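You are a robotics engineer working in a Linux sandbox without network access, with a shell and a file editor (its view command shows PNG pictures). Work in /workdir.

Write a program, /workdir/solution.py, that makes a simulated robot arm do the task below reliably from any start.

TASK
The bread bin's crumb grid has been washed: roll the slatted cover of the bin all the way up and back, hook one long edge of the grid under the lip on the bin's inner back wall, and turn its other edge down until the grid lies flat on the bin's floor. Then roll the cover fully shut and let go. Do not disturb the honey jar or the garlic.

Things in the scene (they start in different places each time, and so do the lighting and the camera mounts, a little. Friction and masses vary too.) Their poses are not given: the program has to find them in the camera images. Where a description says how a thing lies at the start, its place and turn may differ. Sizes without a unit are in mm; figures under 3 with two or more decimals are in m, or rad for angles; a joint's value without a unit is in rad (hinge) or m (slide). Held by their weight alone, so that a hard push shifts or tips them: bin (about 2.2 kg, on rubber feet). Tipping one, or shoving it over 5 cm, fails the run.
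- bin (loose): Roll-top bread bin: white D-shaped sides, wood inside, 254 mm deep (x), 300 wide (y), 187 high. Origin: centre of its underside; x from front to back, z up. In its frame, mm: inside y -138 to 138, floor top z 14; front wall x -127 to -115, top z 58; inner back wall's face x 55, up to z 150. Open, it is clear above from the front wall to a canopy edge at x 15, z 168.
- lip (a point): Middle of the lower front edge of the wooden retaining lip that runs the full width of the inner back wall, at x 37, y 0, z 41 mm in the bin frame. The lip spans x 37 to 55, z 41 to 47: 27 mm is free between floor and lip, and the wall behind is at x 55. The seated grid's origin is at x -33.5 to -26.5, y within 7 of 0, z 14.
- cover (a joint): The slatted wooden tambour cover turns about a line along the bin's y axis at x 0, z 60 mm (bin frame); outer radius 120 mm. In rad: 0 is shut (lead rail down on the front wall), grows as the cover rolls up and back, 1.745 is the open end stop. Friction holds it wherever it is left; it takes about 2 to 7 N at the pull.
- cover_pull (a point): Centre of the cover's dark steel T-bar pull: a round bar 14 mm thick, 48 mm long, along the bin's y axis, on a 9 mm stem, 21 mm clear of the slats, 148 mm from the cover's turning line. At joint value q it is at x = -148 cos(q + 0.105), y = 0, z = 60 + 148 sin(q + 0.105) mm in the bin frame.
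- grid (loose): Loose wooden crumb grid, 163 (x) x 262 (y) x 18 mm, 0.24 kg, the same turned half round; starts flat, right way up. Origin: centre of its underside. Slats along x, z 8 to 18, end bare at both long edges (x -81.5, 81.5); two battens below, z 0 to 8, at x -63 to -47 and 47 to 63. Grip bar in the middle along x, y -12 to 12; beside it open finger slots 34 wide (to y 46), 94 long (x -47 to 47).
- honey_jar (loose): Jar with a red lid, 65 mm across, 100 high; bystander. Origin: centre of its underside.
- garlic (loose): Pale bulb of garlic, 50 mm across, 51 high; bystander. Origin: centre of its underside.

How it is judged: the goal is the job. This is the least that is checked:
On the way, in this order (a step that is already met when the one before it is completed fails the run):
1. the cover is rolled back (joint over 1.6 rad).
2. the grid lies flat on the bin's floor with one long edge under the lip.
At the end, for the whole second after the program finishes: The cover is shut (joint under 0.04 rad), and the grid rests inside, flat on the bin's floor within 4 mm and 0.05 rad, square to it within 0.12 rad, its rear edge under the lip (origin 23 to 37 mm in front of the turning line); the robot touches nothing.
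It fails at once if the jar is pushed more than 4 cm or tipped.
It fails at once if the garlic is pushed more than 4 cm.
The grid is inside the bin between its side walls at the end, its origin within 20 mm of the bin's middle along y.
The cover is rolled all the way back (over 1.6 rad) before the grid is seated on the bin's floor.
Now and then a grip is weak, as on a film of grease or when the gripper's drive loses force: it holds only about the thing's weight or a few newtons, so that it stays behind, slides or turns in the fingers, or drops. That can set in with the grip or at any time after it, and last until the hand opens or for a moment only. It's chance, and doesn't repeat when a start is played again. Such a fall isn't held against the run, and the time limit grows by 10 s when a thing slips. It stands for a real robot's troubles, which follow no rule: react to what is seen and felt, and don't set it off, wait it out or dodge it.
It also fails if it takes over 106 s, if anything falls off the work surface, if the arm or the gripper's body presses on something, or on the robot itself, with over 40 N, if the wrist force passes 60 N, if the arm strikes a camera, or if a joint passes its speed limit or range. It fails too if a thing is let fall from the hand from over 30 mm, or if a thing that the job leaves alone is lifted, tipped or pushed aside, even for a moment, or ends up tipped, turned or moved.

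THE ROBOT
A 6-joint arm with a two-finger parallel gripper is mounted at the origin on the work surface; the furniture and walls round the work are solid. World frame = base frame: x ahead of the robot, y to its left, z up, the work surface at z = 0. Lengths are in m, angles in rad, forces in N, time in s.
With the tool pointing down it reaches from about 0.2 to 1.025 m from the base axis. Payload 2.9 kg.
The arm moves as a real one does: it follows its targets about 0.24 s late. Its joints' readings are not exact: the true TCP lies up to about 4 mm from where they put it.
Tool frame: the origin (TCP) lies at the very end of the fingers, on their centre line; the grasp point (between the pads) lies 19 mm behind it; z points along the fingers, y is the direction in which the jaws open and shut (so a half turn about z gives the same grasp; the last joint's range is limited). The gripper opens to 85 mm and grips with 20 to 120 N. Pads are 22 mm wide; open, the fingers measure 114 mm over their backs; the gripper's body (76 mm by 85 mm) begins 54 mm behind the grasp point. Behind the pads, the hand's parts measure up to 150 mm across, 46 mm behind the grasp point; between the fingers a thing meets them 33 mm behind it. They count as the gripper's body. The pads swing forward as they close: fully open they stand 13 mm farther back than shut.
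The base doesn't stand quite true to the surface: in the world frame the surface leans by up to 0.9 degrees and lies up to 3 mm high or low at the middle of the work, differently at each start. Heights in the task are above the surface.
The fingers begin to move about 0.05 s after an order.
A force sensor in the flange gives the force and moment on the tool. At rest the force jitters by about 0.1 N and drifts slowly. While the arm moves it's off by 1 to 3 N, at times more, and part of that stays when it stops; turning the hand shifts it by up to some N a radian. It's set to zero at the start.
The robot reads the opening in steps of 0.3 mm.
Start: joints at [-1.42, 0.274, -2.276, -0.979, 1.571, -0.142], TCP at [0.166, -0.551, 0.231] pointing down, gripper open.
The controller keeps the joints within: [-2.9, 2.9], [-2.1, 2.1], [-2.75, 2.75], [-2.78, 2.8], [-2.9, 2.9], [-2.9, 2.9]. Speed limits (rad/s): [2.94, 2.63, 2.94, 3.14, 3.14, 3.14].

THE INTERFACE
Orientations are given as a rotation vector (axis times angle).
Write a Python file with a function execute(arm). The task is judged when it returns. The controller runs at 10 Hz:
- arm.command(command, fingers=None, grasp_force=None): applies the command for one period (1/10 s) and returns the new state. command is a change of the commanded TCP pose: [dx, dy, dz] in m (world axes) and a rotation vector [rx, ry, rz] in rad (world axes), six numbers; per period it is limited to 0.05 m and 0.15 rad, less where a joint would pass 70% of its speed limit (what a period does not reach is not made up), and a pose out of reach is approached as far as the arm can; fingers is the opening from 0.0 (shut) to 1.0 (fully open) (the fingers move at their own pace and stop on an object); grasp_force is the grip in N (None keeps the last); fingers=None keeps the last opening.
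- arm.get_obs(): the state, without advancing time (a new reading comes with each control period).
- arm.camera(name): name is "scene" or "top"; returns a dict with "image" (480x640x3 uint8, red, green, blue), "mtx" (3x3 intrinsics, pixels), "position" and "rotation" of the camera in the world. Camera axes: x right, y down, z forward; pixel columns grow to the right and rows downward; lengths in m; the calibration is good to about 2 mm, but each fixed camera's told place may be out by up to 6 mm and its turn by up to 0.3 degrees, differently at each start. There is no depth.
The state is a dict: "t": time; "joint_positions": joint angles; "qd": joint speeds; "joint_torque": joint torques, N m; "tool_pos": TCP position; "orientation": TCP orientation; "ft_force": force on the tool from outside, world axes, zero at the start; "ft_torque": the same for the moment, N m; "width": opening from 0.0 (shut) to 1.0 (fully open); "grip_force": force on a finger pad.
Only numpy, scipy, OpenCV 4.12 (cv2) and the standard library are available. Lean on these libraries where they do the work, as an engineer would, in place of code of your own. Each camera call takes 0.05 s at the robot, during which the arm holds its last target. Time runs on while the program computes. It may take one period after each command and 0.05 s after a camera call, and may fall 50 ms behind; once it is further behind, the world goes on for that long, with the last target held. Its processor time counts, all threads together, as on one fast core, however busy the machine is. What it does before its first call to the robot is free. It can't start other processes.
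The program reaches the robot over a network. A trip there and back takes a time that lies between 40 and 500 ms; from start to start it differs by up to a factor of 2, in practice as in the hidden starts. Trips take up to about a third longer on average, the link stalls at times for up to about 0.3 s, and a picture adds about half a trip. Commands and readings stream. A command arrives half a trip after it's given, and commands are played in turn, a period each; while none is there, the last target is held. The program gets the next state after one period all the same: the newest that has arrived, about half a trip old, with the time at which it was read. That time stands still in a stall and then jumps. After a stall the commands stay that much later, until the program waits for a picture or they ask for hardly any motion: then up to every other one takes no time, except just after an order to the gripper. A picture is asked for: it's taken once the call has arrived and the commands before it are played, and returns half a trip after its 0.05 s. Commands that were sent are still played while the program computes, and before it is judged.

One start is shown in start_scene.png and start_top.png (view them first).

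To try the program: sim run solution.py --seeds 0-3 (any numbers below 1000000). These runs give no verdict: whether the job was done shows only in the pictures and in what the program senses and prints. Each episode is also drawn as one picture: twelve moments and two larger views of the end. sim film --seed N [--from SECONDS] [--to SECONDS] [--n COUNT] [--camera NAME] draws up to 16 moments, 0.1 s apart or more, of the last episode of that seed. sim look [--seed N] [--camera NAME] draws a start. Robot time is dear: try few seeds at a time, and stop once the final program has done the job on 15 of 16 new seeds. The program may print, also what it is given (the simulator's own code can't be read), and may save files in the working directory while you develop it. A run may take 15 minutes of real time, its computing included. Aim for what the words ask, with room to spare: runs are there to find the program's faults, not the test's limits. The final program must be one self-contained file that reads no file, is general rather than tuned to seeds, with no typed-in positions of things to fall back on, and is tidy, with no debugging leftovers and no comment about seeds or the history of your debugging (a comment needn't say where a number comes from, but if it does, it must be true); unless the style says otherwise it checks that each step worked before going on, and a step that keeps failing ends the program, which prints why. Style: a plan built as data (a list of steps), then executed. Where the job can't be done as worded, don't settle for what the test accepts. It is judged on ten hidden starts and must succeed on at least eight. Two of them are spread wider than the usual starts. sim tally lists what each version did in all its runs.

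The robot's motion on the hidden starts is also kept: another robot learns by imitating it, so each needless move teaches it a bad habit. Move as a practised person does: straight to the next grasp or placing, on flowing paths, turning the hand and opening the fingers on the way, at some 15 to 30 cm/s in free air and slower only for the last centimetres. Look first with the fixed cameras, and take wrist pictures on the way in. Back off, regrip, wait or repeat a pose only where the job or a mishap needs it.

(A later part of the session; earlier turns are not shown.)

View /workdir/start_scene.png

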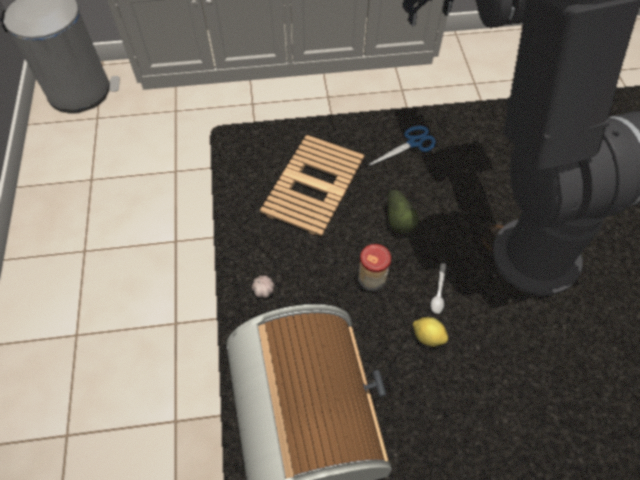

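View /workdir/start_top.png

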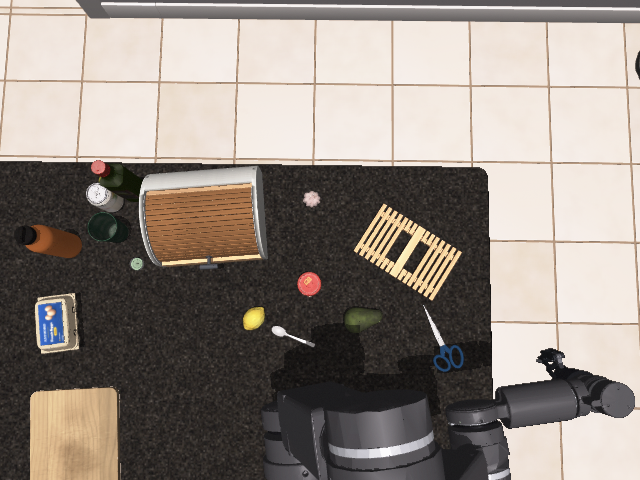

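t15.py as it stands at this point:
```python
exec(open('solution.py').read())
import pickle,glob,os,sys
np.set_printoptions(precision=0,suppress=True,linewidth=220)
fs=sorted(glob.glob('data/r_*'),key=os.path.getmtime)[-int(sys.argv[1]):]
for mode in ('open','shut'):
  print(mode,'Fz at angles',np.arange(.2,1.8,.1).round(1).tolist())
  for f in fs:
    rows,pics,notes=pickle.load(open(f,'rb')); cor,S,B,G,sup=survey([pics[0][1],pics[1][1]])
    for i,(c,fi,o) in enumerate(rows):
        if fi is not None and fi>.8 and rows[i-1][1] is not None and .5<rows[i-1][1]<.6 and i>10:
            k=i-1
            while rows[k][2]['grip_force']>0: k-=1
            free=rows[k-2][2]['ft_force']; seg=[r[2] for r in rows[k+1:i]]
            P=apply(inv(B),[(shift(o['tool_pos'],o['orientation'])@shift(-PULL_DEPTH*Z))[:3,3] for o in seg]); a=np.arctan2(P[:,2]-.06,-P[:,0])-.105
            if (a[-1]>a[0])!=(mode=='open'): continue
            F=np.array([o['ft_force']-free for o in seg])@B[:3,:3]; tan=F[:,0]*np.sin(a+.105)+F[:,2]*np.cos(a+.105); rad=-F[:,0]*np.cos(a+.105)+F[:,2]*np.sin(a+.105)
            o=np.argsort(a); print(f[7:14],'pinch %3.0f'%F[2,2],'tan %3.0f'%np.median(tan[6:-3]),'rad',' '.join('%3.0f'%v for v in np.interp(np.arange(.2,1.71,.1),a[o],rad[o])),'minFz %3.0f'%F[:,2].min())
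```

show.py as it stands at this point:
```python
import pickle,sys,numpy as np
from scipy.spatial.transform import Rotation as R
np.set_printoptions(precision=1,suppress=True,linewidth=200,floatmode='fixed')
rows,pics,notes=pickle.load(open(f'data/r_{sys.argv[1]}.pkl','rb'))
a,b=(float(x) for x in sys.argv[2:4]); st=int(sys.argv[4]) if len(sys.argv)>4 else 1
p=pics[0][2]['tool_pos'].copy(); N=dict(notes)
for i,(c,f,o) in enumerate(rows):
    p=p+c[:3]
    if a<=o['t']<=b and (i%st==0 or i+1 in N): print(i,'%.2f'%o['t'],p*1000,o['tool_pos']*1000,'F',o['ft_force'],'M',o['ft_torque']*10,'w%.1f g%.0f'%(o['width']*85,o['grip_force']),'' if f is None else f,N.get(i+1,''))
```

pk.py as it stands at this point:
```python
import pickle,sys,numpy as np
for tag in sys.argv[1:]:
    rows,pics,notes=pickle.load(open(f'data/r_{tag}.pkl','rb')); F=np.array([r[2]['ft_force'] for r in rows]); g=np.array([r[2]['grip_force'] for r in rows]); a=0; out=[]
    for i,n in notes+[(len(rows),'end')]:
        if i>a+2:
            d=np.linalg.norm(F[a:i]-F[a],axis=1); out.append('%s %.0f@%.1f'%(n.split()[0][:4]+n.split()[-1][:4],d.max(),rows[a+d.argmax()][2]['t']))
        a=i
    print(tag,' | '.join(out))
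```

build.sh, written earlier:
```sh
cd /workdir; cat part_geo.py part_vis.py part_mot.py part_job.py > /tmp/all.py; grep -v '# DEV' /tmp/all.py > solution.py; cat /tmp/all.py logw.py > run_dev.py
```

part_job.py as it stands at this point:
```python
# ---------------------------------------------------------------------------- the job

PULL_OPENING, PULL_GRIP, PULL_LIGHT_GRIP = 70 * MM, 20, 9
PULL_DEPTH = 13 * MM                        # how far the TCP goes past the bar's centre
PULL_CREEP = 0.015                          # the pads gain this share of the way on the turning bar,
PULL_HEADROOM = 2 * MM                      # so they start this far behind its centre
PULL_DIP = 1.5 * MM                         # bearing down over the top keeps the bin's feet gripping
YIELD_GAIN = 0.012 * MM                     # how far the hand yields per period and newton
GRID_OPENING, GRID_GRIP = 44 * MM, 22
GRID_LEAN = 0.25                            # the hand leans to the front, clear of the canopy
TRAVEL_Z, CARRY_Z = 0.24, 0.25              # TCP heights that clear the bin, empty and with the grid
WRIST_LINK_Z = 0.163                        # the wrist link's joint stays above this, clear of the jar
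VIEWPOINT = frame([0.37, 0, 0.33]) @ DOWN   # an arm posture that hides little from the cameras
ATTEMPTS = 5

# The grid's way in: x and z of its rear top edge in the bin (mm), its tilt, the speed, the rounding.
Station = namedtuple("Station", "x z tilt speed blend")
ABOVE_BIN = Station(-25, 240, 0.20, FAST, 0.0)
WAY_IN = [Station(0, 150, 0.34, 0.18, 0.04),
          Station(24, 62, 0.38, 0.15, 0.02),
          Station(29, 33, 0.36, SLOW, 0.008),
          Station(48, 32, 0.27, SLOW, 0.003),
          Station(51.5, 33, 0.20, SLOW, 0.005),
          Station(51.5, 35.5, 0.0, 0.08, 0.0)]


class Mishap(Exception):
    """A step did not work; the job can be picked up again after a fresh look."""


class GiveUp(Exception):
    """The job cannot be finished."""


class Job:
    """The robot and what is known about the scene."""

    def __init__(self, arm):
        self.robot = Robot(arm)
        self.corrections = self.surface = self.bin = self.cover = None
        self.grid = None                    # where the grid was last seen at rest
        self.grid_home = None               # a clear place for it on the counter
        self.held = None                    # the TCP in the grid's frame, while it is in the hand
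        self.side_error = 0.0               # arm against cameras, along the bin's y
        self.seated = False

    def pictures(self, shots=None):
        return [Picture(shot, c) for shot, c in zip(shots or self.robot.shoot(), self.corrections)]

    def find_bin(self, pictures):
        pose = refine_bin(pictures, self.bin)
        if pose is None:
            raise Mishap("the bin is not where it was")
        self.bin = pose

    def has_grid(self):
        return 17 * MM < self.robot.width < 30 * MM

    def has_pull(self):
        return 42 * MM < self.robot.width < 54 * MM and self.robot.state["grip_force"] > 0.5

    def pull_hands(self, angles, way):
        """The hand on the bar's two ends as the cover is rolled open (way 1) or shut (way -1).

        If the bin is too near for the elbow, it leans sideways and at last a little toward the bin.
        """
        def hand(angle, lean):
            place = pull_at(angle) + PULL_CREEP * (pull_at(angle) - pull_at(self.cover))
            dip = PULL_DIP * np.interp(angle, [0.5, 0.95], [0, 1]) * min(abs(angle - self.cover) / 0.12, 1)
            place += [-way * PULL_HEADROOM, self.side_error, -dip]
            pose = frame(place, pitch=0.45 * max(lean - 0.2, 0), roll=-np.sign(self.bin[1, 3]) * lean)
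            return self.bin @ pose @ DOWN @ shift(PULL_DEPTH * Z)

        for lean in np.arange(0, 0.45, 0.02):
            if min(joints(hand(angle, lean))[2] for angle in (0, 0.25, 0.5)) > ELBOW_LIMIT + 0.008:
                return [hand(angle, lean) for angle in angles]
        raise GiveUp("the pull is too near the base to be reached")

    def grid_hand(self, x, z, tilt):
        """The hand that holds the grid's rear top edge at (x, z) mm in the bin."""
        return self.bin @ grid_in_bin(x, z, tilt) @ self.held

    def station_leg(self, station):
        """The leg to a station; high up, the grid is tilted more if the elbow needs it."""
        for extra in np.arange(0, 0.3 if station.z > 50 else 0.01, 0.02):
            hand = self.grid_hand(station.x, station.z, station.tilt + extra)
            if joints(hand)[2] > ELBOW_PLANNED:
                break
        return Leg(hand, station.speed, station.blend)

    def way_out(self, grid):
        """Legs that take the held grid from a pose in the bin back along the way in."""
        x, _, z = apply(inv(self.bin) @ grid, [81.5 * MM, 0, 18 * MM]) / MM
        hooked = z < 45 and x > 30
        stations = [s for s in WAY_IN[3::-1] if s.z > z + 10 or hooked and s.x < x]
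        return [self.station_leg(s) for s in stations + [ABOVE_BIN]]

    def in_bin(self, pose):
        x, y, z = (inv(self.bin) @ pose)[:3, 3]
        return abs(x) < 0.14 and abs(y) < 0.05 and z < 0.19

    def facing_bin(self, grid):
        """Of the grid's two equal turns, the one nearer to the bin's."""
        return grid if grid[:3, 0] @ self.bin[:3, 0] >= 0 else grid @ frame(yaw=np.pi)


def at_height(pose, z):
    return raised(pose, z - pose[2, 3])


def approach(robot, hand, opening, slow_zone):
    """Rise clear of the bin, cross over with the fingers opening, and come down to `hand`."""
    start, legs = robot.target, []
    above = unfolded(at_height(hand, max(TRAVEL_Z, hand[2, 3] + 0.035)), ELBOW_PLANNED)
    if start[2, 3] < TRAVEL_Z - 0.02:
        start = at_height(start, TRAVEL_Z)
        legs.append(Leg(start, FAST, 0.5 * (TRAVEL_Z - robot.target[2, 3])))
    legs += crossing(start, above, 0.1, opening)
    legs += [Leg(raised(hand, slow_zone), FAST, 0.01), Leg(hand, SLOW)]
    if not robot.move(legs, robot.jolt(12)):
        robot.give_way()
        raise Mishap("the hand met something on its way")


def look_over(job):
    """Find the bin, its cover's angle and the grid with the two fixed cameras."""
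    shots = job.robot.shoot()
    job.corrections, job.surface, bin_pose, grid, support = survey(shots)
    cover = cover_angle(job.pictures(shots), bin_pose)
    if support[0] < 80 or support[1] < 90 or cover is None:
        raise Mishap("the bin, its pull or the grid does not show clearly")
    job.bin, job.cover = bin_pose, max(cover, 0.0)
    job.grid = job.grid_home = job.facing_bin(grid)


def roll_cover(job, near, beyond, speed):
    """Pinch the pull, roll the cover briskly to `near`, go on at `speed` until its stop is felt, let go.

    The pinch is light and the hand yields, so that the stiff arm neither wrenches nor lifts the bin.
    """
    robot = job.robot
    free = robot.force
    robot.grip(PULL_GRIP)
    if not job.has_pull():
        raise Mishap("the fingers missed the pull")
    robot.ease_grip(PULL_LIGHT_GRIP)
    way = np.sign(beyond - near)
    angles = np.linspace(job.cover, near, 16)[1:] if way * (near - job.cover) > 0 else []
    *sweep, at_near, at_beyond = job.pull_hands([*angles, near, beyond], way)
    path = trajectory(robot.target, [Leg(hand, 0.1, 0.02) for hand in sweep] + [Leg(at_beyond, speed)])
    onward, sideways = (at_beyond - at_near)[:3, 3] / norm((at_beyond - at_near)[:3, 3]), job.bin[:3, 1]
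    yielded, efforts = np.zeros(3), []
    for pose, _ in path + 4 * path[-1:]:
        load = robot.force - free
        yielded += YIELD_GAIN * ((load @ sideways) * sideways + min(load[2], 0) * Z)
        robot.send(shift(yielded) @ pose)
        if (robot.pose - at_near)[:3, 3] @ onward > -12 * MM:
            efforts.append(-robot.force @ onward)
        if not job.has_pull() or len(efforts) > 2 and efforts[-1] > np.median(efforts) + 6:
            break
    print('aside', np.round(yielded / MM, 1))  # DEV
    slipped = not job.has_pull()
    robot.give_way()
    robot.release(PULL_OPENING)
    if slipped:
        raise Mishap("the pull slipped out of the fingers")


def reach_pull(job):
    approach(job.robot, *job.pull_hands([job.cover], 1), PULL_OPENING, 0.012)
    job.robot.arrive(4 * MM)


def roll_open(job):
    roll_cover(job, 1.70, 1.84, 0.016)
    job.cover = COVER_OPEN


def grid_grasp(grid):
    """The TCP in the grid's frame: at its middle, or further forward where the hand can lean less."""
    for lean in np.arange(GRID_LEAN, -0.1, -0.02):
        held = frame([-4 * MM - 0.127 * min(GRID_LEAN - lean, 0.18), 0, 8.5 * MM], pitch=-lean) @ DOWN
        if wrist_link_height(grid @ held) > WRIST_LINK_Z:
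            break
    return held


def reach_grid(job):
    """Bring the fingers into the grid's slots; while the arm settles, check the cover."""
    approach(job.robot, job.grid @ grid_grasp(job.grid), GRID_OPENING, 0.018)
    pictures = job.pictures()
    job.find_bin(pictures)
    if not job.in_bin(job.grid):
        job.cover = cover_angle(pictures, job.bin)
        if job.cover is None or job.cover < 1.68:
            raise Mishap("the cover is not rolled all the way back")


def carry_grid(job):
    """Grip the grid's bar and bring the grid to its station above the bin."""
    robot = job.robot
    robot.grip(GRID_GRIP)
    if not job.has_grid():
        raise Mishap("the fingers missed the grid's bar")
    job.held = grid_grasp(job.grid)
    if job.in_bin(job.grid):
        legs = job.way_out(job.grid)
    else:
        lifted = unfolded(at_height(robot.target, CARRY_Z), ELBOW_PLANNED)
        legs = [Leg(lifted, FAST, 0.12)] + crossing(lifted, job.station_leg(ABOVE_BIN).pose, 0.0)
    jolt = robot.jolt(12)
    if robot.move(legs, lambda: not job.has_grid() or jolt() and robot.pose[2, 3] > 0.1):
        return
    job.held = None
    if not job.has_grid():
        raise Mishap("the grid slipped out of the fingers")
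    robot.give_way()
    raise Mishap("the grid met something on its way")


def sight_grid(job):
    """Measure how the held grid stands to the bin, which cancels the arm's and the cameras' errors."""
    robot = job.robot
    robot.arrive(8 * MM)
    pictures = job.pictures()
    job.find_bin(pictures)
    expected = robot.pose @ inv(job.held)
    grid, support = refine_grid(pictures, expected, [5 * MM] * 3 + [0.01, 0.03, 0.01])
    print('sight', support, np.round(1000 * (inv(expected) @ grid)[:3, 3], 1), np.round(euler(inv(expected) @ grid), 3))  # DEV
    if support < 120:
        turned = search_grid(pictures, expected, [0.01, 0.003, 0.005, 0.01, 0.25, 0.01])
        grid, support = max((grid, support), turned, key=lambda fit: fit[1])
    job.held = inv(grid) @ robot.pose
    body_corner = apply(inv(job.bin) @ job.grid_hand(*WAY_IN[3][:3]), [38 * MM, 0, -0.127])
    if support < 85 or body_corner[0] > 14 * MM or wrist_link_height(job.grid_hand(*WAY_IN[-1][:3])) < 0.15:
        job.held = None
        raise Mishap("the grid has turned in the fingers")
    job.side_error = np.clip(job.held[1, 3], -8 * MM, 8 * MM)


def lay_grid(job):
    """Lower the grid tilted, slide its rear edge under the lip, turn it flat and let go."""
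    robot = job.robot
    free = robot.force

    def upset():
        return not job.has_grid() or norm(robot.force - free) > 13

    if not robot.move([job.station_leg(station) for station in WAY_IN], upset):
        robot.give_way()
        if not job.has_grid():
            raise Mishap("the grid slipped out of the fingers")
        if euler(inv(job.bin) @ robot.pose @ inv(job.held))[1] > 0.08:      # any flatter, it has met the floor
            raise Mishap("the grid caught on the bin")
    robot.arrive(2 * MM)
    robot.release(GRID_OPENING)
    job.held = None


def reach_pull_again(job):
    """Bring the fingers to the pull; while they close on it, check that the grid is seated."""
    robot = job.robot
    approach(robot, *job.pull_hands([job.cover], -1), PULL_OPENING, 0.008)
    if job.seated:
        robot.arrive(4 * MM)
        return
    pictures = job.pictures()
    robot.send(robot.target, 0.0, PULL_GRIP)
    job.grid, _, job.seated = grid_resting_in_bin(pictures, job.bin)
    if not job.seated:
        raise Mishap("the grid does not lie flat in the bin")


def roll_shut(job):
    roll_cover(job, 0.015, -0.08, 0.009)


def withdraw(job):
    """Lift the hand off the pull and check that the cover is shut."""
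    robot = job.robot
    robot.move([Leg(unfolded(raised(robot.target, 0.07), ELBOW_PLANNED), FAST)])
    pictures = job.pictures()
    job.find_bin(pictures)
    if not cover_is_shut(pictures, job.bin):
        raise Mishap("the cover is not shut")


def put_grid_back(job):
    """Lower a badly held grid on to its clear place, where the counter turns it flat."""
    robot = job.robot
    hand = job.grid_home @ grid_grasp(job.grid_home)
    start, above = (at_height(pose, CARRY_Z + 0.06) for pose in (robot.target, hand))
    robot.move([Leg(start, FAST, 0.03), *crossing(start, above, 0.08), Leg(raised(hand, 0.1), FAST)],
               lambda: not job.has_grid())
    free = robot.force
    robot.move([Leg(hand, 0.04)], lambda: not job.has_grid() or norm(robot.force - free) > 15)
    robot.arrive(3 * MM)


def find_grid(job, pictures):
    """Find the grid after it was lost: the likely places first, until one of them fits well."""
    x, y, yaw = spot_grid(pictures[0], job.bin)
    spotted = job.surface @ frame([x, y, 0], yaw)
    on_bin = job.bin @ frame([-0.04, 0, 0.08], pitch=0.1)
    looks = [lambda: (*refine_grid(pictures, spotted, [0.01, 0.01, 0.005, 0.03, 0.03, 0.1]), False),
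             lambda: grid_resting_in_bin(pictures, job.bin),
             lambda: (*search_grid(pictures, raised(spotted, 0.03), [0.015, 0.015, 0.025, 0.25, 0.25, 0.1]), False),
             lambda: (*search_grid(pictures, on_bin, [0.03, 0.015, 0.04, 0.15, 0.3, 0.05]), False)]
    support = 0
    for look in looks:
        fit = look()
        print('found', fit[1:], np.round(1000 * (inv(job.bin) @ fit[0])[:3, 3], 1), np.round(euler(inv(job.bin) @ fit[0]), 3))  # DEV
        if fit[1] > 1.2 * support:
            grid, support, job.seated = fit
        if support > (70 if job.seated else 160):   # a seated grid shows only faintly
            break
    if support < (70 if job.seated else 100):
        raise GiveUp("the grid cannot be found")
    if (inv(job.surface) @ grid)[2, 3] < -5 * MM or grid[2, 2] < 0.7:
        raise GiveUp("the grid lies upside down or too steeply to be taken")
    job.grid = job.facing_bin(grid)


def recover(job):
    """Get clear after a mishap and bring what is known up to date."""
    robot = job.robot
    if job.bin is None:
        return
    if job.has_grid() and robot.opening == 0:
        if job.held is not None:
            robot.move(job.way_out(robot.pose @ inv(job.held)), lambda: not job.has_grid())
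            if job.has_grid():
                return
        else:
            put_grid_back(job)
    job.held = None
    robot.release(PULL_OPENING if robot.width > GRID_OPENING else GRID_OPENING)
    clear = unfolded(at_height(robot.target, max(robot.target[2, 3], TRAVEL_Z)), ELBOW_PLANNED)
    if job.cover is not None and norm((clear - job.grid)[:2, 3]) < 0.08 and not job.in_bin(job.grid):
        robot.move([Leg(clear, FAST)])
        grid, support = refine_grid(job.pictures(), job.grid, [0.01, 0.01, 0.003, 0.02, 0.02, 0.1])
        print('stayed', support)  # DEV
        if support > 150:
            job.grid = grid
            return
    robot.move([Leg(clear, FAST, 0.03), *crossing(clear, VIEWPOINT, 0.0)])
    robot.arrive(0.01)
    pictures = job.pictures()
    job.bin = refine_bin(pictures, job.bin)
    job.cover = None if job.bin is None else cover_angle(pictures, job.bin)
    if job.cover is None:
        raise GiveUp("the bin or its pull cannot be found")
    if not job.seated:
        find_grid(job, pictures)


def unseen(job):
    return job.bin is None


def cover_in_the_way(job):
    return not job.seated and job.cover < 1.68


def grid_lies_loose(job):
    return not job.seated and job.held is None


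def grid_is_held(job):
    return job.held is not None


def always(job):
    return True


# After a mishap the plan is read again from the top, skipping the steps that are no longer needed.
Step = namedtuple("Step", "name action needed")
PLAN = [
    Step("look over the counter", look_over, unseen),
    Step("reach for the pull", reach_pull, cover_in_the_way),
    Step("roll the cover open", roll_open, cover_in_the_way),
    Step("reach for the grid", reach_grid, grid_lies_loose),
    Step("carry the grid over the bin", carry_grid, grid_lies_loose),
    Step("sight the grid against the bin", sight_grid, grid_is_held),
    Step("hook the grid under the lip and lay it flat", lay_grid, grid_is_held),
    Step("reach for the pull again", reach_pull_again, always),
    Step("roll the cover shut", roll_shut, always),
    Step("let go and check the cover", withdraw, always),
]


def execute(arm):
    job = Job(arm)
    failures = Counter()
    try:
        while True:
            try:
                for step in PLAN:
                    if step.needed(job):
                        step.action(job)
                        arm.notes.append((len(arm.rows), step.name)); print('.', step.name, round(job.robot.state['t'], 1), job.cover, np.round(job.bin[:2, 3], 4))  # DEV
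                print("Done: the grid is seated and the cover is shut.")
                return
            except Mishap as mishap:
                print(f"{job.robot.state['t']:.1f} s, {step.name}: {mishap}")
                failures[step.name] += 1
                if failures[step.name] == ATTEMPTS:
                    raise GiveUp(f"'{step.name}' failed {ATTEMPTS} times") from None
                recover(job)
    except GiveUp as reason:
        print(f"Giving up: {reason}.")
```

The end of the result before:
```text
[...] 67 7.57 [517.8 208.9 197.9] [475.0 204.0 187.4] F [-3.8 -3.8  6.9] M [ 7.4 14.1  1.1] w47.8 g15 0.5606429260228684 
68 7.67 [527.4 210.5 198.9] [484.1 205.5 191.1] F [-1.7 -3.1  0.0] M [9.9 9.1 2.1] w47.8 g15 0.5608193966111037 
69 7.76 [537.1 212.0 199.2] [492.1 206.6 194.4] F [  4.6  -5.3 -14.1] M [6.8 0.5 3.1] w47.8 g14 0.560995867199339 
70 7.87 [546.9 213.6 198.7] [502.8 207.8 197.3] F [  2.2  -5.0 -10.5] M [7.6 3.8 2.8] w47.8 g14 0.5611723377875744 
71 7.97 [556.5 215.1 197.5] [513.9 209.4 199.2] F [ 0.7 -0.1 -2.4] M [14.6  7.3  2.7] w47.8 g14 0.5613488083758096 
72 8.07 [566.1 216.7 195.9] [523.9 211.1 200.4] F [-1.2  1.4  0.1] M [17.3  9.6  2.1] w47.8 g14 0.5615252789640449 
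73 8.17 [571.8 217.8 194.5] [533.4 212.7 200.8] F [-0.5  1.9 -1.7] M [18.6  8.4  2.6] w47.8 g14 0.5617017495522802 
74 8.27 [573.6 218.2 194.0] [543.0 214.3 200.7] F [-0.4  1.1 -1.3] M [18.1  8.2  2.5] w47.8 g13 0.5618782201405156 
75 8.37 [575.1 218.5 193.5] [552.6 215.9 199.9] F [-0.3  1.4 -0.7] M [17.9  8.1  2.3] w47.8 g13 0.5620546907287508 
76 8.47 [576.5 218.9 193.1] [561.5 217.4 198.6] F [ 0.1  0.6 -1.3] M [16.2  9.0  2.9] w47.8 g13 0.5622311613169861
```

```bash
cd /workdir; python3 - <<'E'
s=open('part_job.py').read()
s=s.replace('''def approach(robot, hand, opening, slow_zone):
    """Rise clear of the bin, cross over with the fingers opening, and come down to `hand`."""
    start, legs = robot.target, []
    above = unfolded(at_height(hand, max(TRAVEL_Z, hand[2, 3] + 0.035)), ELBOW_PLANNED)
''','''def approach(robot, entry, hand, opening):
    """Rise clear of the bin, cross over with the fingers opening, come down to `entry`, slowly on to `hand`."""
    start, legs = robot.target, []
    above = unfolded(at_height(entry, max(TRAVEL_Z, hand[2, 3] + 0.035)), ELBOW_PLANNED)
''').replace("Leg(raised(hand, slow_zone), FAST, 0.01)","Leg(entry, FAST, 0.01)")
s=s.replace('''    approach(job.robot, *job.pull_hands([job.cover], 1), PULL_OPENING, 0.012)
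''','''    hand, = job.pull_hands([job.cover], 1)
    approach(job.robot, raised(hand, 0.012), hand, PULL_OPENING)
''')
s=s.replace('''    approach(job.robot, job.grid @ grid_grasp(job.grid), GRID_OPENING, 0.018)
''','''    hand = job.grid @ grid_grasp(job.grid)
    approach(job.robot, raised(hand, 0.018), hand, GRID_OPENING)
''')
s=s.replace('''    """Bring the fingers to the pull; while they close on it, check that the grid is seated."""
    robot = job.robot
    approach(robot, *job.pull_hands([job.cover], -1), PULL_OPENING, 0.008)
''','''    """Bring the fingers to the pull; while they close on it, check that the grid is seated.

    They arrive along the cover's arc, so that no joint has to turn back as the pull begins.
    """
    robot = job.robot
    approach(robot, *job.pull_hands([job.cover + 0.055, job.cover], -1), PULL_OPENING)
''')
s=s.replace('''PULL_DIP = 1.5 * MM                         # bearing down over the top keeps the bin's feet gripping
''','''PULL_DIP, PULL_PRESS = 1.5 * MM, 5          # bearing down over the top keeps the bin's feet gripping
''').replace("min(load[2], 0) * Z","min(load[2] - PULL_PRESS, 0) * Z")
open('part_job.py','w').write(s)
E
sh build.sh; sim run run_dev.py --seeds 214,2,13,14 | grep -v '^    \. '; python3 t15.py 4; python3 show.py 3042865 23.5 27.5
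```

```text
seed 214: ran (32.24 s, 0.72 s of it while the program computed)
  peaks (forces smoothed over 0.04 s; joint_speed as a share of its limit): {'wrist_N': 28.65, 'joint_speed': 0.42}
  printed:
    aside [-0.3  2.  -1.9]
    sight 203 [-0.3 -3.6 -3.1] [ 0.004 -0.01  -0.002]
    ways [108, 55, 55, 48, 47, 40, 40, 40, 37]
    aside [ 0.  -0.  -0.3]
    shut 0.16733503 -0.0028133667713211817
    Done: the grid is seated and the cover is shut.
    TAG 2954045
seed 2: ran (32.62 s, 0.53 s of it while the program computed)
  peaks (forces smoothed over 0.04 s; joint_speed as a share of its limit): {'wrist_N': 24.71, 'joint_speed': 0.45}
  printed:
    aside [-0.1 -0.7 -1.8]
    sight 188 [ 2.8  2.1 -1.5] [ 0.001 -0.003  0.001]
    ways [126, 62, 58, 45, 50, 52, 47, 39, 37]
    aside [-0.1 -0.4 -0.2]
    shut 0.1536091 -0.0023973239876209835
    Done: the grid is seated and the cover is shut.
    TAG 3042865
seed 13: ran (30.42 s, 0.47 s of it while the program computed)
  peaks (forces smoothed over 0.04 s; joint_speed as a share of its limit): {'wrist_N': 33.32, 'joint_speed': 0.37}
  printed:
    aside [ 0.   0.1 -1.8]
    sight 196 [-0.1  3.5 -0.9] [ 0.001 -0.001  0.007]
    ways [114, 68, 72, 61, 57, 43, 41, 34, 44]
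    aside [-0.  -0.5 -0.2]
    shut 0.13855392 0.004745036251459868
    Done: the grid is seated and the cover is shut.
    TAG 3344288
seed 14: ran (33.21 s, 0.6 s of it while the program computed)
  peaks (forces smoothed over 0.04 s; joint_speed as a share of its limit): {'wrist_N': 41.32, 'joint_speed': 0.47}
  printed:
    aside [-0.1  0.5 -1.5]
    sight 143 [-4.5  6.6  0.3] [0.001 0.008 0.   ]
    ways [88, 65, 58, 38, 50, 48, 28, 38, 27]
    aside [-0.5  3.8 -0.2]
    shut 0.10239041 -0.005876764563039867
    Done: the grid is seated and the cover is shut.
    TAG 2884540
seed 2 drawn, picture: /workdir/pics/film_91_2.png
seed 13 drawn, picture: /workdir/pics/film_91_13.png
seed 14 drawn, picture: /workdir/pics/film_91_14.png
seed 214 drawn, picture: /workdir/pics/film_91_214.png
4 run
open Fz at angles [0.2, 0.3, 0.4, 0.5, 0.6, 0.7, 0.8, 0.9, 1.0, 1.1, 1.2, 1.3, 1.4, 1.5, 1.6, 1.7]
2884540 pinch   3 tan  -4 rad  -5   1   3   5   9  12  13  12  14  13  -5  -2   1   2   3   4 minFz  -6
2954045 pinch   4 tan  -4 rad  -3  10   7   6   5   4   3   2   3  10 -10  -3  -0  -1  -1   0 minFz -12
3344288 pinch   4 tan  -4 rad  -9  -9   4  -4  -4   1   4   3   6  -4 -10   2   8   5   3   2 minFz -14
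3042865 pinch   3 tan  -4 rad  16   7   3   1   2   3   4   5   4   4   3  -8  -2   1   1   1 minFz -10
shut Fz at angles [0.2, 0.3, 0.4, 0.5, 0.6, 0.7, 0.8, 0.9, 1.0, 1.1, 1.2, 1.3, 1.4, 1.5, 1.6, 1.7]
2884540 pinch  22 tan   4 rad  13  14  13  14  16  15  16  16  10  15  12   9   8   7   9  15 minFz   2
2954045 pinch   5 tan   4 rad   3   3   3   2   1   2   4   8   0  11  20  18  20  21  23  25 minFz  -1
3344288 pinch  17 tan   4 rad   7   8   8   7   7   7  11   7  -3  14  11  11  11  13  16  20 minFz  -5
3042865 pinch   7 tan   3 rad   6   7   7   6   5   5   6   8  13  -3   6   8  10  11  14  17 minFz  -1
217 23.59 [497.5 245.8 240.7] [467.0 251.2 154.6] F [0.4 2.7 1.1] M [ 0.2  1.7 -0.2] w43.9 g0  
218 23.69 [512.6 242.7 244.4] [469.1 250.7 179.6] F [-0.9  2.4  0.9] M [ 0.1  1.9 -0.2] w56.0 g0  
219 23.79 [529.9 238.7 236.6] [476.5 250.2 204.1] F [-0.6  2.6  2.1] M [ 0.1  1.6 -0.2] w69.3 g0  
220 23.89 [544.0 235.8 231.0] [486.7 249.0 223.4] F [-0.8  2.8  1.2] M [ 0.0  1.3 -0.2] w70.1 g0  
221 23.99 [551.8 234.2 221.5] [498.7 246.6 234.0] F [-1.5  2.2  1.0] M [ 0.0  1.1 -0.2] w70.1 g0  
222 24.09 [549.8 233.2 206.3] [513.2 243.6 236.0] F [-0.4  2.8  0.3] M [-0.0  0.6 -0.2] w70.1 g0  
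223 24.19 [550.0 233.4 193.7] [528.9 240.6 237.2] F [0.5 1.6 1.3] M [-0.2  0.2 -0.1] w70.1 g0  
224 24.24 [547.7 236.0 186.6] [535.9 239.4 236.8] F [0.1 2.1 1.3] M [-0.3 -0.1 -0.1] w70.1 g0  
225 24.39 [545.8 236.8 193.6] [546.7 236.5 223.2] F [0.6 2.3 1.7] M [-0.2 -0.6 -0.0] w70.1 g0  
226 24.49 [543.2 236.7 193.0] [546.2 234.4 205.8] F [ 0.0  1.6 -0.3] M [-0.4  0.0 -0.1] w70.1 g0  
227 25.20 [544.1 236.1 190.6] [543.7 235.7 192.8] F [-0.0  2.4 -0.4] M [-0.2 -0.0 -0.0] w70.1 g0 0.0 reach for the pull again
228 25.62 [544.1 236.1 190.6] [543.5 236.1 193.4] F [-6.3 -9.5  8.5] M [-24.6  11.6  -0.5] w47.2 g22  
229 25.72 [544.1 236.1 190.6] [543.5 236.1 193.4] F [-6.1 -9.4  8.7] M [-24.7  11.6  -0.5] w47.2 g22  
230 25.82 [541.6 236.6 191.4] [543.5 236.1 193.4] F [-6.2 -9.4  8.5] M [-24.7  11.6  -0.4] w47.2 g22 0.5578193966111035 
231 25.92 [533.3 237.8 192.5] [543.5 236.1 193.4] F [-6.1 -9.5  8.8] M [-24.7  11.6  -0.3] w47.2 g22 0.5579958671993388 
232 26.02 [523.6 239.3 193.7] [543.5 236.1 193.4] F [-6.2 -9.5  8.9] M [-24.8  11.6  -0.4] w47.2 g22 0.5581723377875741 
233 26.12 [513.9 240.8 194.6] [543.3 236.1 193.5] F [ 5.7 -8.9  8.1] M [-23.2  -9.9  -0.6] w47.2 g22 0.5583488083758094 
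234 26.22 [504.2 242.3 195.0] [540.7 236.6 194.1] F [  9.3 -12.3  19.0] M [-31.9 -16.9   0.9] w47.2 g23 0.5585252789640447 
235 26.32 [494.5 243.8 194.7] [533.8 237.8 195.3] F [ 8.1 -8.7 16.9] M [-21.2 -16.0   0.5] w47.5 g12 0.55870174955228 
236 26.42 [484.8 245.3 193.7] [524.6 239.4 196.3] F [ 7.4 -6.2 15.8] M [-17.8 -13.4   0.3] w47.5 g11 0.5588782201405154 
237 26.52 [475.2 246.9 192.1] [514.9 241.1 196.9] F [ 6.0 -5.4 13.7] M [-15.0 -11.5   0.1] w47.5 g11 0.5590329067569642 
238 26.62 [465.8 248.4 189.9] [505.1 242.8 196.9] F [ 5.6 -4.1 12.6] M [-12.3 -10.1  -0.2] w47.5 g10 0.5591512500723692 
239 26.72 [456.4 250.0 186.8] [495.2 244.5 196.3] F [ 4.5 -2.6 11.6] M [-9.7 -8.9 -0.2] w47.5 g10 0.5592352672656866 
240 26.82 [445.9 251.0 178.0] [485.4 246.2 195.2] F [ 3.7 -1.6 11.8] M [-7.7 -7.9 -0.2] w47.5 g9 0.5592888265872022 
241 26.92 [437.1 252.4 174.0] [475.8 247.9 193.4] F [ 2.7 -0.5 10.6] M [-6.1 -6.8 -0.2] w47.5 g9 0.5593198221251565 
242 27.02 [428.5 253.9 169.4] [466.3 249.6 190.9] F [ 0.9 -0.8 14.7] M [-6.7 -3.0 -0.4] w47.5 g10 0.5593374488076063 
243 27.12 [420.1 255.3 164.4] [456.9 251.3 188.0] F [4.2 2.5 2.4] M [-0.6 -9.0 -0.4] w47.5 g8 0.5593737696033386 
244 27.22 [412.1 256.6 158.8] [447.5 252.9 184.9] F [5.9 4.5 0.4] M [  2.9 -10.4  -0.3] w47.5 g8 0.5593361117611233 
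245 27.32 [404.5 258.0 152.6] [438.9 254.6 180.7] F [-1.6  0.3 14.8] M [-5.2  2.2 -0.4] w47.5 g9 0.5592849047242915 
246 27.42 [397.4 259.2 146.0] [430.1 256.2 175.4] F [-3.1  2.2 14.0] M [-0.8  2.8 -0.3] w47.5 g9 0.5593082016597095
```

```bash
cd /workdir; sed -i 's/^PULL_DIP, PULL_PRESS = 1.5 \* MM, 5 /PULL_DIP, PULL_PRESS = 1.0 * MM, 5 /' part_job.py; sh build.sh; sed -i -e :a -e '/^\n*$/{$d;N;ba' -e '}' solution.py; awk 'length>120' solution.py; for r in 300-303 304-307; do sim run solution.py --seeds $r | grep -v 'drawn\|printed'; sim tally | tail -1; done
```

```text
seed 300: ran (37.13 s, 0.54 s of it while the program computed)
  peaks (forces smoothed over 0.04 s; joint_speed as a share of its limit): {'wrist_N': 45.74, 'joint_speed': 0.48}
    24.4 s, roll the cover shut: the pull slipped out of the fingers
    Done: the grid is seated and the cover is shut.
seed 301: ran (34.98 s, 0.69 s of it while the program computed)
  peaks (forces smoothed over 0.04 s; joint_speed as a share of its limit): {'wrist_N': 39.12, 'joint_speed': 0.38}
    13.1 s, carry the grid over the bin: the grid slipped out of the fingers
    Done: the grid is seated and the cover is shut.
seed 302: ran (30.89 s, 0.65 s of it while the program computed)
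  peaks (forces smoothed over 0.04 s; joint_speed as a share of its limit): {'wrist_N': 31.65, 'joint_speed': 0.36}
    Done: the grid is seated and the cover is shut.
seed 303: ran (29.85 s, 0.53 s of it while the program computed)
  peaks (forces smoothed over 0.04 s; joint_speed as a share of its limit): {'wrist_N': 34.17, 'joint_speed': 0.38}
    Done: the grid is seated and the cover is shut.
4 run
version 30, solution.py as it stands: 4 runs, on seeds 300-303; peak wrist force 46 N, highest fall 0 mm, largest shift of a thing to be left alone 0 mm
seed 304: ran (33.17 s, 0.63 s of it while the program computed)
  peaks (forces smoothed over 0.04 s; joint_speed as a share of its limit): {'wrist_N': 27.9, 'joint_speed': 0.42}
    Done: the grid is seated and the cover is shut.
seed 305: ran (38.43 s, 0.53 s of it while the program computed)
  peaks (forces smoothed over 0.04 s; joint_speed as a share of its limit): {'wrist_N': 44.49, 'joint_speed': 0.45}
    26.2 s, roll the cover shut: the pull slipped out of the fingers
    Done: the grid is seated and the cover is shut.
seed 306: ran (30.06 s, 0.6 s of it while the program computed)
  peaks (forces smoothed over 0.04 s; joint_speed as a share of its limit): {'wrist_N': 31.86, 'joint_speed': 0.5}
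    Done: the grid is seated and the cover is shut.
seed 307: ran (33.82 s, 0.64 s of it while the program computed)
  peaks (forces smoothed over 0.04 s; joint_speed as a share of its limit): {'wrist_N': 26.86, 'joint_speed': 0.42}
    Done: the grid is seated and the cover is shut.
4 run
version 30, solution.py as it stands: 8 runs, on seeds 300-307; peak wrist force 46 N, highest fall 2 mm, largest shift of a thing to be left alone 0 mm
```

```bash
cd /workdir; sim run run_dev.py --seeds 300,305 | grep -v '^    \. ' | tee /tmp/o.txt; set -- $(grep TAG /tmp/o.txt | awk '{print $2}'); python3 pk.py $1 $2; python3 show.py $1 21.8 25;echo; python3 show.py $2 23.5 26.8
```

```text
seed 300: ran (37.15 s, 0.56 s of it while the program computed)
  peaks (forces smoothed over 0.04 s; joint_speed as a share of its limit): {'wrist_N': 46.44, 'joint_speed': 0.48}
  printed:
    aside [ 0.2  1.8 -2.5]
    sight 173 [0.4 0.7 0.5] [-0.     0.011  0.006]
    ways [107, 66, 69, 50, 67, 43, 44, 42, 43]
    aside [0.1 1.6 0. ]
    24.4 s, roll the cover shut: the pull slipped out of the fingers
    aside [ 0.   0.1 -0.4]
    shut 0.16562307 0.006165149421409261
    Done: the grid is seated and the cover is shut.
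    TAG 2887392
seed 305: ran (38.3 s, 0.42 s of it while the program computed)
  peaks (forces smoothed over 0.04 s; joint_speed as a share of its limit): {'wrist_N': 44.5, 'joint_speed': 0.45}
  printed:
    aside [-0.   0.7 -1.1]
    sight 200 [5.5 8.1 0.3] [-0.002  0.004  0.017]
    ways [113, 82, 71, 61, 74, 64, 56, 47, 44]
    aside [-0.   1.7 -0. ]
    26.1 s, roll the cover shut: the pull slipped out of the fingers
    aside [-0.   1.8 -0.3]
    shut 0.191234 0.001577894562520725
    Done: the grid is seated and the cover is shut.
    TAG 2993439
seed 300 drawn, picture: /workdir/pics/film_101_300.png
seed 305 drawn, picture: /workdir/pics/film_101_305.png
2 run
2887392 reacpull 3@3.0 | rollopen 24@7.7 | reacgrid 3@10.2 | carrbin 4@13.1 | sighbin 1@15.6 | hookflat 3@20.7 | reacagai 2@21.5 | reacagai 47@25.6 | rollshut 27@30.9 | letcove 1@35.0
2993439 reacpull 4@3.5 | rollopen 22@7.7 | reacgrid 5@11.3 | carrbin 5@15.4 | sighbin 1@16.6 | hookflat 4@21.7 | reacagai 2@23.6 | reacagai 46@27.8 | rollshut 31@31.5 | letcove 1@36.2
197 21.81 [ 535.3 -328.0  242.6] [ 505.3 -325.4  153.3] F [0.9 1.9 0.3] M [ 0.1  2.0 -0.2] w43.9 g0  
198 21.91 [ 550.0 -329.2  246.7] [ 507.2 -325.4  178.6] F [-0.4  1.8  0.4] M [ 0.0  2.1 -0.2] w56.0 g0  
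199 22.01 [ 567.3 -330.1  238.1] [ 513.9 -326.8  203.5] F [-0.5  2.0  1.8] M [ 0.2  1.9 -0.2] w69.3 g0  
200 22.11 [ 581.5 -331.2  232.3] [ 523.5 -328.3  223.2] F [0.8 1.8 1.5] M [ 0.2  1.6 -0.4] w70.1 g0  
201 22.21 [ 589.2 -331.9  222.4] [ 535.4 -329.4  234.4] F [0.6 1.5 1.4] M [ 0.0  1.3 -0.2] w70.1 g0  
202 22.30 [ 587.8 -330.0  205.8] [ 548.5 -330.5  237.4] F [0.6 1.7 1.2] M [-0.0  0.8 -0.3] w70.1 g0  
203 22.40 [ 587.7 -330.3  192.9] [ 564.3 -332.4  239.9] F [0.8 1.7 0.9] M [-0.1  0.3 -0.2] w70.1 g0  
204 22.51 [ 585.1 -332.8  185.5] [ 577.9 -333.7  235.5] F [1.4 1.1 1.0] M [-0.1 -0.1 -0.5] w70.1 g0  
205 22.61 [ 582.6 -332.9  192.8] [ 583.3 -333.4  223.3] F [0.5 0.8 1.3] M [-0.0 -0.2 -0.3] w70.1 g0  
206 22.71 [ 579.9 -332.2  192.1] [ 583.0 -330.8  204.7] F [ 1.2  1.0 -0.3] M [ 0.2  0.2 -0.4] w70.1 g0  
207 23.39 [ 579.8 -331.0  188.1] [ 580.8 -331.8  191.9] F [ 1.1  1.4 -0.1] M [-0.3  0.2 -0.5] w70.1 g0 0.0 reach for the pull again
208 23.71 [ 579.8 -331.0  188.1] [ 580.7 -331.8  192.6] F [-6.0 34.1 32.1] M [68.5 12.1  2.5] w50.6 g16  
209 23.81 [ 579.8 -331.0  188.1] [ 580.7 -331.8  192.6] F [-5.7 33.2 31.5] M [67.0 12.2  2.5] w50.6 g16  
210 23.91 [ 577.0 -330.4  188.6] [ 580.7 -331.8  192.6] F [-5.5 33.4 31.5] M [67.0 12.1  2.5] w50.6 g16 0.5970934012949441 
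211 24.01 [ 568.7 -329.3  189.9] [ 580.7 -331.8  192.6] F [-5.7 33.4 31.5] M [67.0 12.2  2.4] w50.6 g16 0.5972698718831795 
212 24.11 [ 559.0 -328.0  191.2] [ 580.7 -331.8  192.6] F [-5.0 33.0 32.0] M [66.7 11.1  2.5] w50.6 g16 0.5974463424714147 
213 24.21 [ 549.2 -326.7  192.1] [ 580.0 -331.2  192.1] F [ 9.7 13.6 13.5] M [ 27.2 -15.4  -2.1] w50.6 g7 0.59762281305965 
214 24.31 [ 539.4 -325.7  192.4] [ 574.1 -330.1  189.7] F [ 1.9  1.5 -0.8] M [-0.1  0.0 -0.4] w50.8 g0 0.5974804891421489 
215 24.41 [ 577.6 -328.0  185.0] [ 565.6 -329.1  189.5] F [ 1.7  1.2 -0.3] M [-0.2  0.2 -0.6] w50.8 g0 0.823529411764706 
216 24.51 [ 577.6 -328.0  185.0] [ 556.3 -328.1  191.1] F [1.8 1.8 0.2] M [-0.1  0.1 -0.4] w50.8 g0  
217 24.61 [ 577.7 -329.5  196.4] [ 549.3 -327.0  192.0] F [-0.9  1.6 -0.1] M [ 0.4  1.8 -0.4] w62.7 g0  
218 24.71 [ 576.6 -329.7  203.6] [ 556.0 -329.3  193.6] F [0.1 1.8 0.2] M [-0.0  0.7 -0.4] w69.8 g0  
219 24.81 [ 575.9 -329.8  216.7] [ 568.9 -332.4  193.4] F [ 2.5  1.8 -0.0] M [-0.3 -0.3 -0.4] w70.1 g0  
220 24.91 [ 573.8 -326.8  232.3] [ 574.7 -332.3  193.4] F [2.2 1.2 1.7] M [-0.4 -0.3 -0.3] w70.1 g0  
221 25.00 [ 564.4 -315.2  239.2] [ 573.9 -330.1  192.3] F [ 1.6  1.7 -1.5] M [-0.2  0.2 -0.4] w70.1 g0  

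216 23.57 [ 549.2 -225.3  217.3] [ 498.1 -227.2  234.2] F [-0.0  3.2  1.4] M [-0.2  1.0  0.3] w70.1 g0  
217 23.67 [ 546.7 -223.6  199.9] [ 514.7 -228.3  238.0] F [1.9 3.9 0.8] M [-0.4  0.3  0.3] w70.1 g0  
218 23.76 [ 546.6 -223.6  187.3] [ 528.9 -229.1  238.2] F [1.9 3.6 1.0] M [-0.7 -0.2  0.3] w70.1 g0  
219 23.86 [ 544.3 -226.2  180.4] [ 539.5 -229.3  231.7] F [2.1 3.7 1.6] M [-0.7 -0.6  0.2] w70.1 g0  
220 23.97 [ 541.5 -227.5  187.0] [ 543.4 -227.4  216.5] F [1.3 3.2 1.5] M [-0.8 -0.7  0.2] w70.1 g0  
221 24.06 [ 537.9 -226.9  185.7] [ 543.9 -225.4  201.1] F [1.7 4.2 0.1] M [-0.8 -0.4  0.3] w70.1 g0  
222 24.75 [ 539.0 -226.4  183.8] [ 538.4 -226.8  185.8] F [1.4 3.6 0.3] M [-0.7 -0.2  0.4] w70.1 g0 0.0 reach for the pull again
223 25.09 [ 539.0 -226.4  183.8] [ 539.2 -227.0  187.0] F [-8.5 29.0 35.1] M [63.4 17.9  5.1] w50.3 g16  
224 25.19 [ 539.0 -226.4  183.8] [ 539.2 -227.1  187.0] F [-8.6 29.0 34.5] M [63.4 17.9  5.0] w50.1 g16  
225 25.29 [ 536.8 -226.9  185.1] [ 539.4 -227.0  187.1] F [-10.1  28.4  35.3] M [63.1 20.7  6.0] w49.8 g15 0.5910512467281994 
226 25.39 [ 528.5 -226.7  186.5] [ 539.4 -227.0  187.1] F [-10.5  28.4  35.4] M [63.0 21.2  6.1] w49.6 g15 0.5912277173164346 
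227 25.49 [ 518.7 -226.4  187.8] [ 539.4 -227.0  187.1] F [-9.5 22.4 26.3] M [47.1 19.0  5.6] w50.3 g12 0.59140418790467 
228 25.59 [ 508.9 -226.3  188.7] [ 539.1 -226.9  187.0] F [-1.7 20.6 27.2] M [44.1  5.9  1.6] w50.3 g11 0.5915806584929053 
229 25.69 [ 499.0 -226.1  189.1] [ 536.2 -226.8  187.7] F [12.0 19.0 19.2] M [ 36.9 -18.9  -6.1] w50.3 g9 0.5917005237252607 
230 25.80 [ 489.2 -226.0  188.8] [ 527.9 -226.3  188.2] F [ 8.0 12.0  6.7] M [ 17.2 -12.5  -3.7] w50.3 g5 0.5917096011031411 
231 25.89 [ 479.3 -225.9  187.8] [ 518.8 -225.9  188.4] F [4.0 6.7 0.8] M [ 4.7 -5.2 -1.2] w50.3 g2 0.5913944114337284 
232 26.00 [ 469.6 -225.9  186.2] [ 507.6 -226.5  188.7] F [1.2 3.0 0.3] M [-0.8 -0.3  0.2] w50.3 g0 0.5908651138301493 
233 26.09 [ 511.7 -225.2  186.1] [ 498.4 -226.7  189.1] F [0.9 3.6 0.8] M [-0.8 -0.3  0.3] w50.3 g0 0.823529411764706 
234 26.20 [ 511.7 -225.2  186.1] [ 487.7 -226.7  188.8] F [1.3 3.9 0.5] M [-0.8 -0.3  0.3] w50.3 g0  
235 26.29 [ 511.7 -226.4  195.6] [ 480.5 -226.1  187.7] F [-0.7  3.9 -0.1] M [-0.8  1.2  0.6] w60.9 g0  
236 26.40 [ 510.4 -226.4  202.4] [ 488.2 -227.6  189.8] F [0.0 3.4 1.0] M [-0.6  0.3  0.5] w69.8 g0  
237 26.49 [ 509.8 -226.4  215.2] [ 501.5 -230.0  191.4] F [2.0 3.8 0.5] M [-0.8 -0.8  0.1] w70.1 g0  
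238 26.59 [ 507.5 -224.9  231.4] [ 508.8 -229.5  192.5] F [1.6 2.8 2.0] M [-0.7 -0.7  0.1] w70.1 g0  
239 26.69 [ 498.6 -213.9  240.1] [ 507.8 -226.7  191.9] F [ 0.9  3.3 -0.6] M [-0.8 -0.2  0.1] w70.1 g0  
240 26.80 [ 489.3 -198.6  248.9] [ 506.9 -225.4  200.3] F [ 1.0  4.1 -0.7] M [-0.8 -0.1  0.2] w70.1 g0
```

```bash
cd /workdir; cat > t16.py <<'E'
exec(open('solution.py').read())
import pickle,glob,os,sys
fs=sorted(glob.glob('data/r_*'),key=os.path.getmtime)
bar=lambda o,B:(inv(B)@shift(o['tool_pos'],o['orientation'])@shift(-PULL_DEPTH*Z))[1,3]*1000
for f in fs:
    rows,pics,notes=pickle.load(open(f,'rb'))
    N=dict((n,i) for i,n in notes[::-1])
    if 'reach for the pull again' not in N or len(pics)<8: continue
    cor,S,B0,G,sup=survey([pics[0][1],pics[1][1]]); B=refine_bin([Picture(pics[2+j][1],cor[j]) for j in(0,1)],B0)
    rel=[i for i,(c,fi,o) in enumerate(rows) if fi is not None and fi>.8 and rows[i-1][1] is not None and .5<rows[i-1][1]<.6 and i>10]
    if not rel: continue
    i=rel[0]; free=rows[N['reach for the pull']-1][2]['ft_force']; o=rows[i-3][2]; l1=(o['ft_force']-free)@B[:3,1]
    k=N['reach for the pull again']; o2=rows[k+1][2]; l2=(o2['ft_force']-rows[k-1][2]['ft_force'])@B[:3,1]
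    print(f[7:14],'R' if B[1,3]<0 else 'L','shift %5.1f'%((inv(B0)@B)[1,3]*1000),'letgo y %5.1f load %4.0f'%(bar(o,B),l1),'| pinch y %5.1f load %4.0f w %.1f'%(bar(rows[k-1][2],B),l2,o2['width']*85),'| predicted miss %5.1f'%(bar(o,B)+.08*l1-bar(rows[k-1][2],B)))
E
python3 t16.py
```

```text
3363095 L shift   0.7 letgo y  -1.1 load   10 | pinch y  -0.8 load    0 w 70.1 | predicted miss   0.5
3103745 R shift   1.3 letgo y  -4.2 load   -8 | pinch y  -4.3 load   -1 w 70.1 | predicted miss  -0.4
3046811 L shift  -3.1 letgo y   1.9 load    6 | pinch y   1.1 load    0 w 47.5 | predicted miss   1.3
3132800 R shift  -2.0 letgo y  -1.1 load   10 | pinch y  -2.9 load   11 w 47.2 | predicted miss   2.5
3256237 L shift   3.1 letgo y  -3.4 load    7 | pinch y  -2.6 load  -11 w 47.2 | predicted miss  -0.3
2911602 L shift  -2.1 letgo y   2.9 load   11 | pinch y   1.7 load    2 w 47.2 | predicted miss   2.1
3144193 L shift   0.9 letgo y  -2.4 load   -1 | pinch y  -3.0 load    2 w 47.2 | predicted miss   0.5
2751405 R shift   2.0 letgo y  -2.5 load    2 | pinch y  -4.6 load    6 w 47.2 | predicted miss   2.3
2888911 R shift  -0.5 letgo y  -1.4 load    1 | pinch y  -3.1 load   17 w 47.5 | predicted miss   1.8
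2981466 L shift  -0.8 letgo y   1.4 load    7 | pinch y   0.3 load   -1 w 46.7 | predicted miss   1.8
3275182 L shift  -0.2 letgo y  -0.3 load    5 | pinch y  -1.1 load    6 w 47.5 | predicted miss   1.2
2818227 R shift   0.6 letgo y  -2.4 load   -3 | pinch y  -3.8 load    8 w 47.2 | predicted miss   1.2
2983310 R shift   0.0 letgo y  -2.0 load    2 | pinch y  -2.9 load    6 w 47.2 | predicted miss   1.1
3024009 L shift  -2.5 letgo y   3.4 load    5 | pinch y   2.8 load    1 w 47.2 | predicted miss   1.0
2884540 R shift   3.4 letgo y  -5.2 load   -4 | pinch y  -7.0 load   29 w 48.3 | predicted miss   1.5
2954045 L shift  -2.8 letgo y   3.2 load   10 | pinch y   3.4 load    2 w 47.2 | predicted miss   0.6
3344288 R shift   0.1 letgo y  -2.1 load   -7 | pinch y  -4.5 load    4 w 47.2 | predicted miss   1.9
3042865 L shift   2.1 letgo y  -2.7 load    7 | pinch y  -2.7 load  -13 w 47.2 | predicted miss   0.6
2887392 R shift  -3.6 letgo y   1.0 load    6 | pinch y  -1.2 load   31 w 50.6 | predicted miss   2.7
2993439 R shift   3.3 letgo y  -4.8 load   -4 | pinch y  -8.4 load   26 w 50.1 | predicted miss   3.3
```

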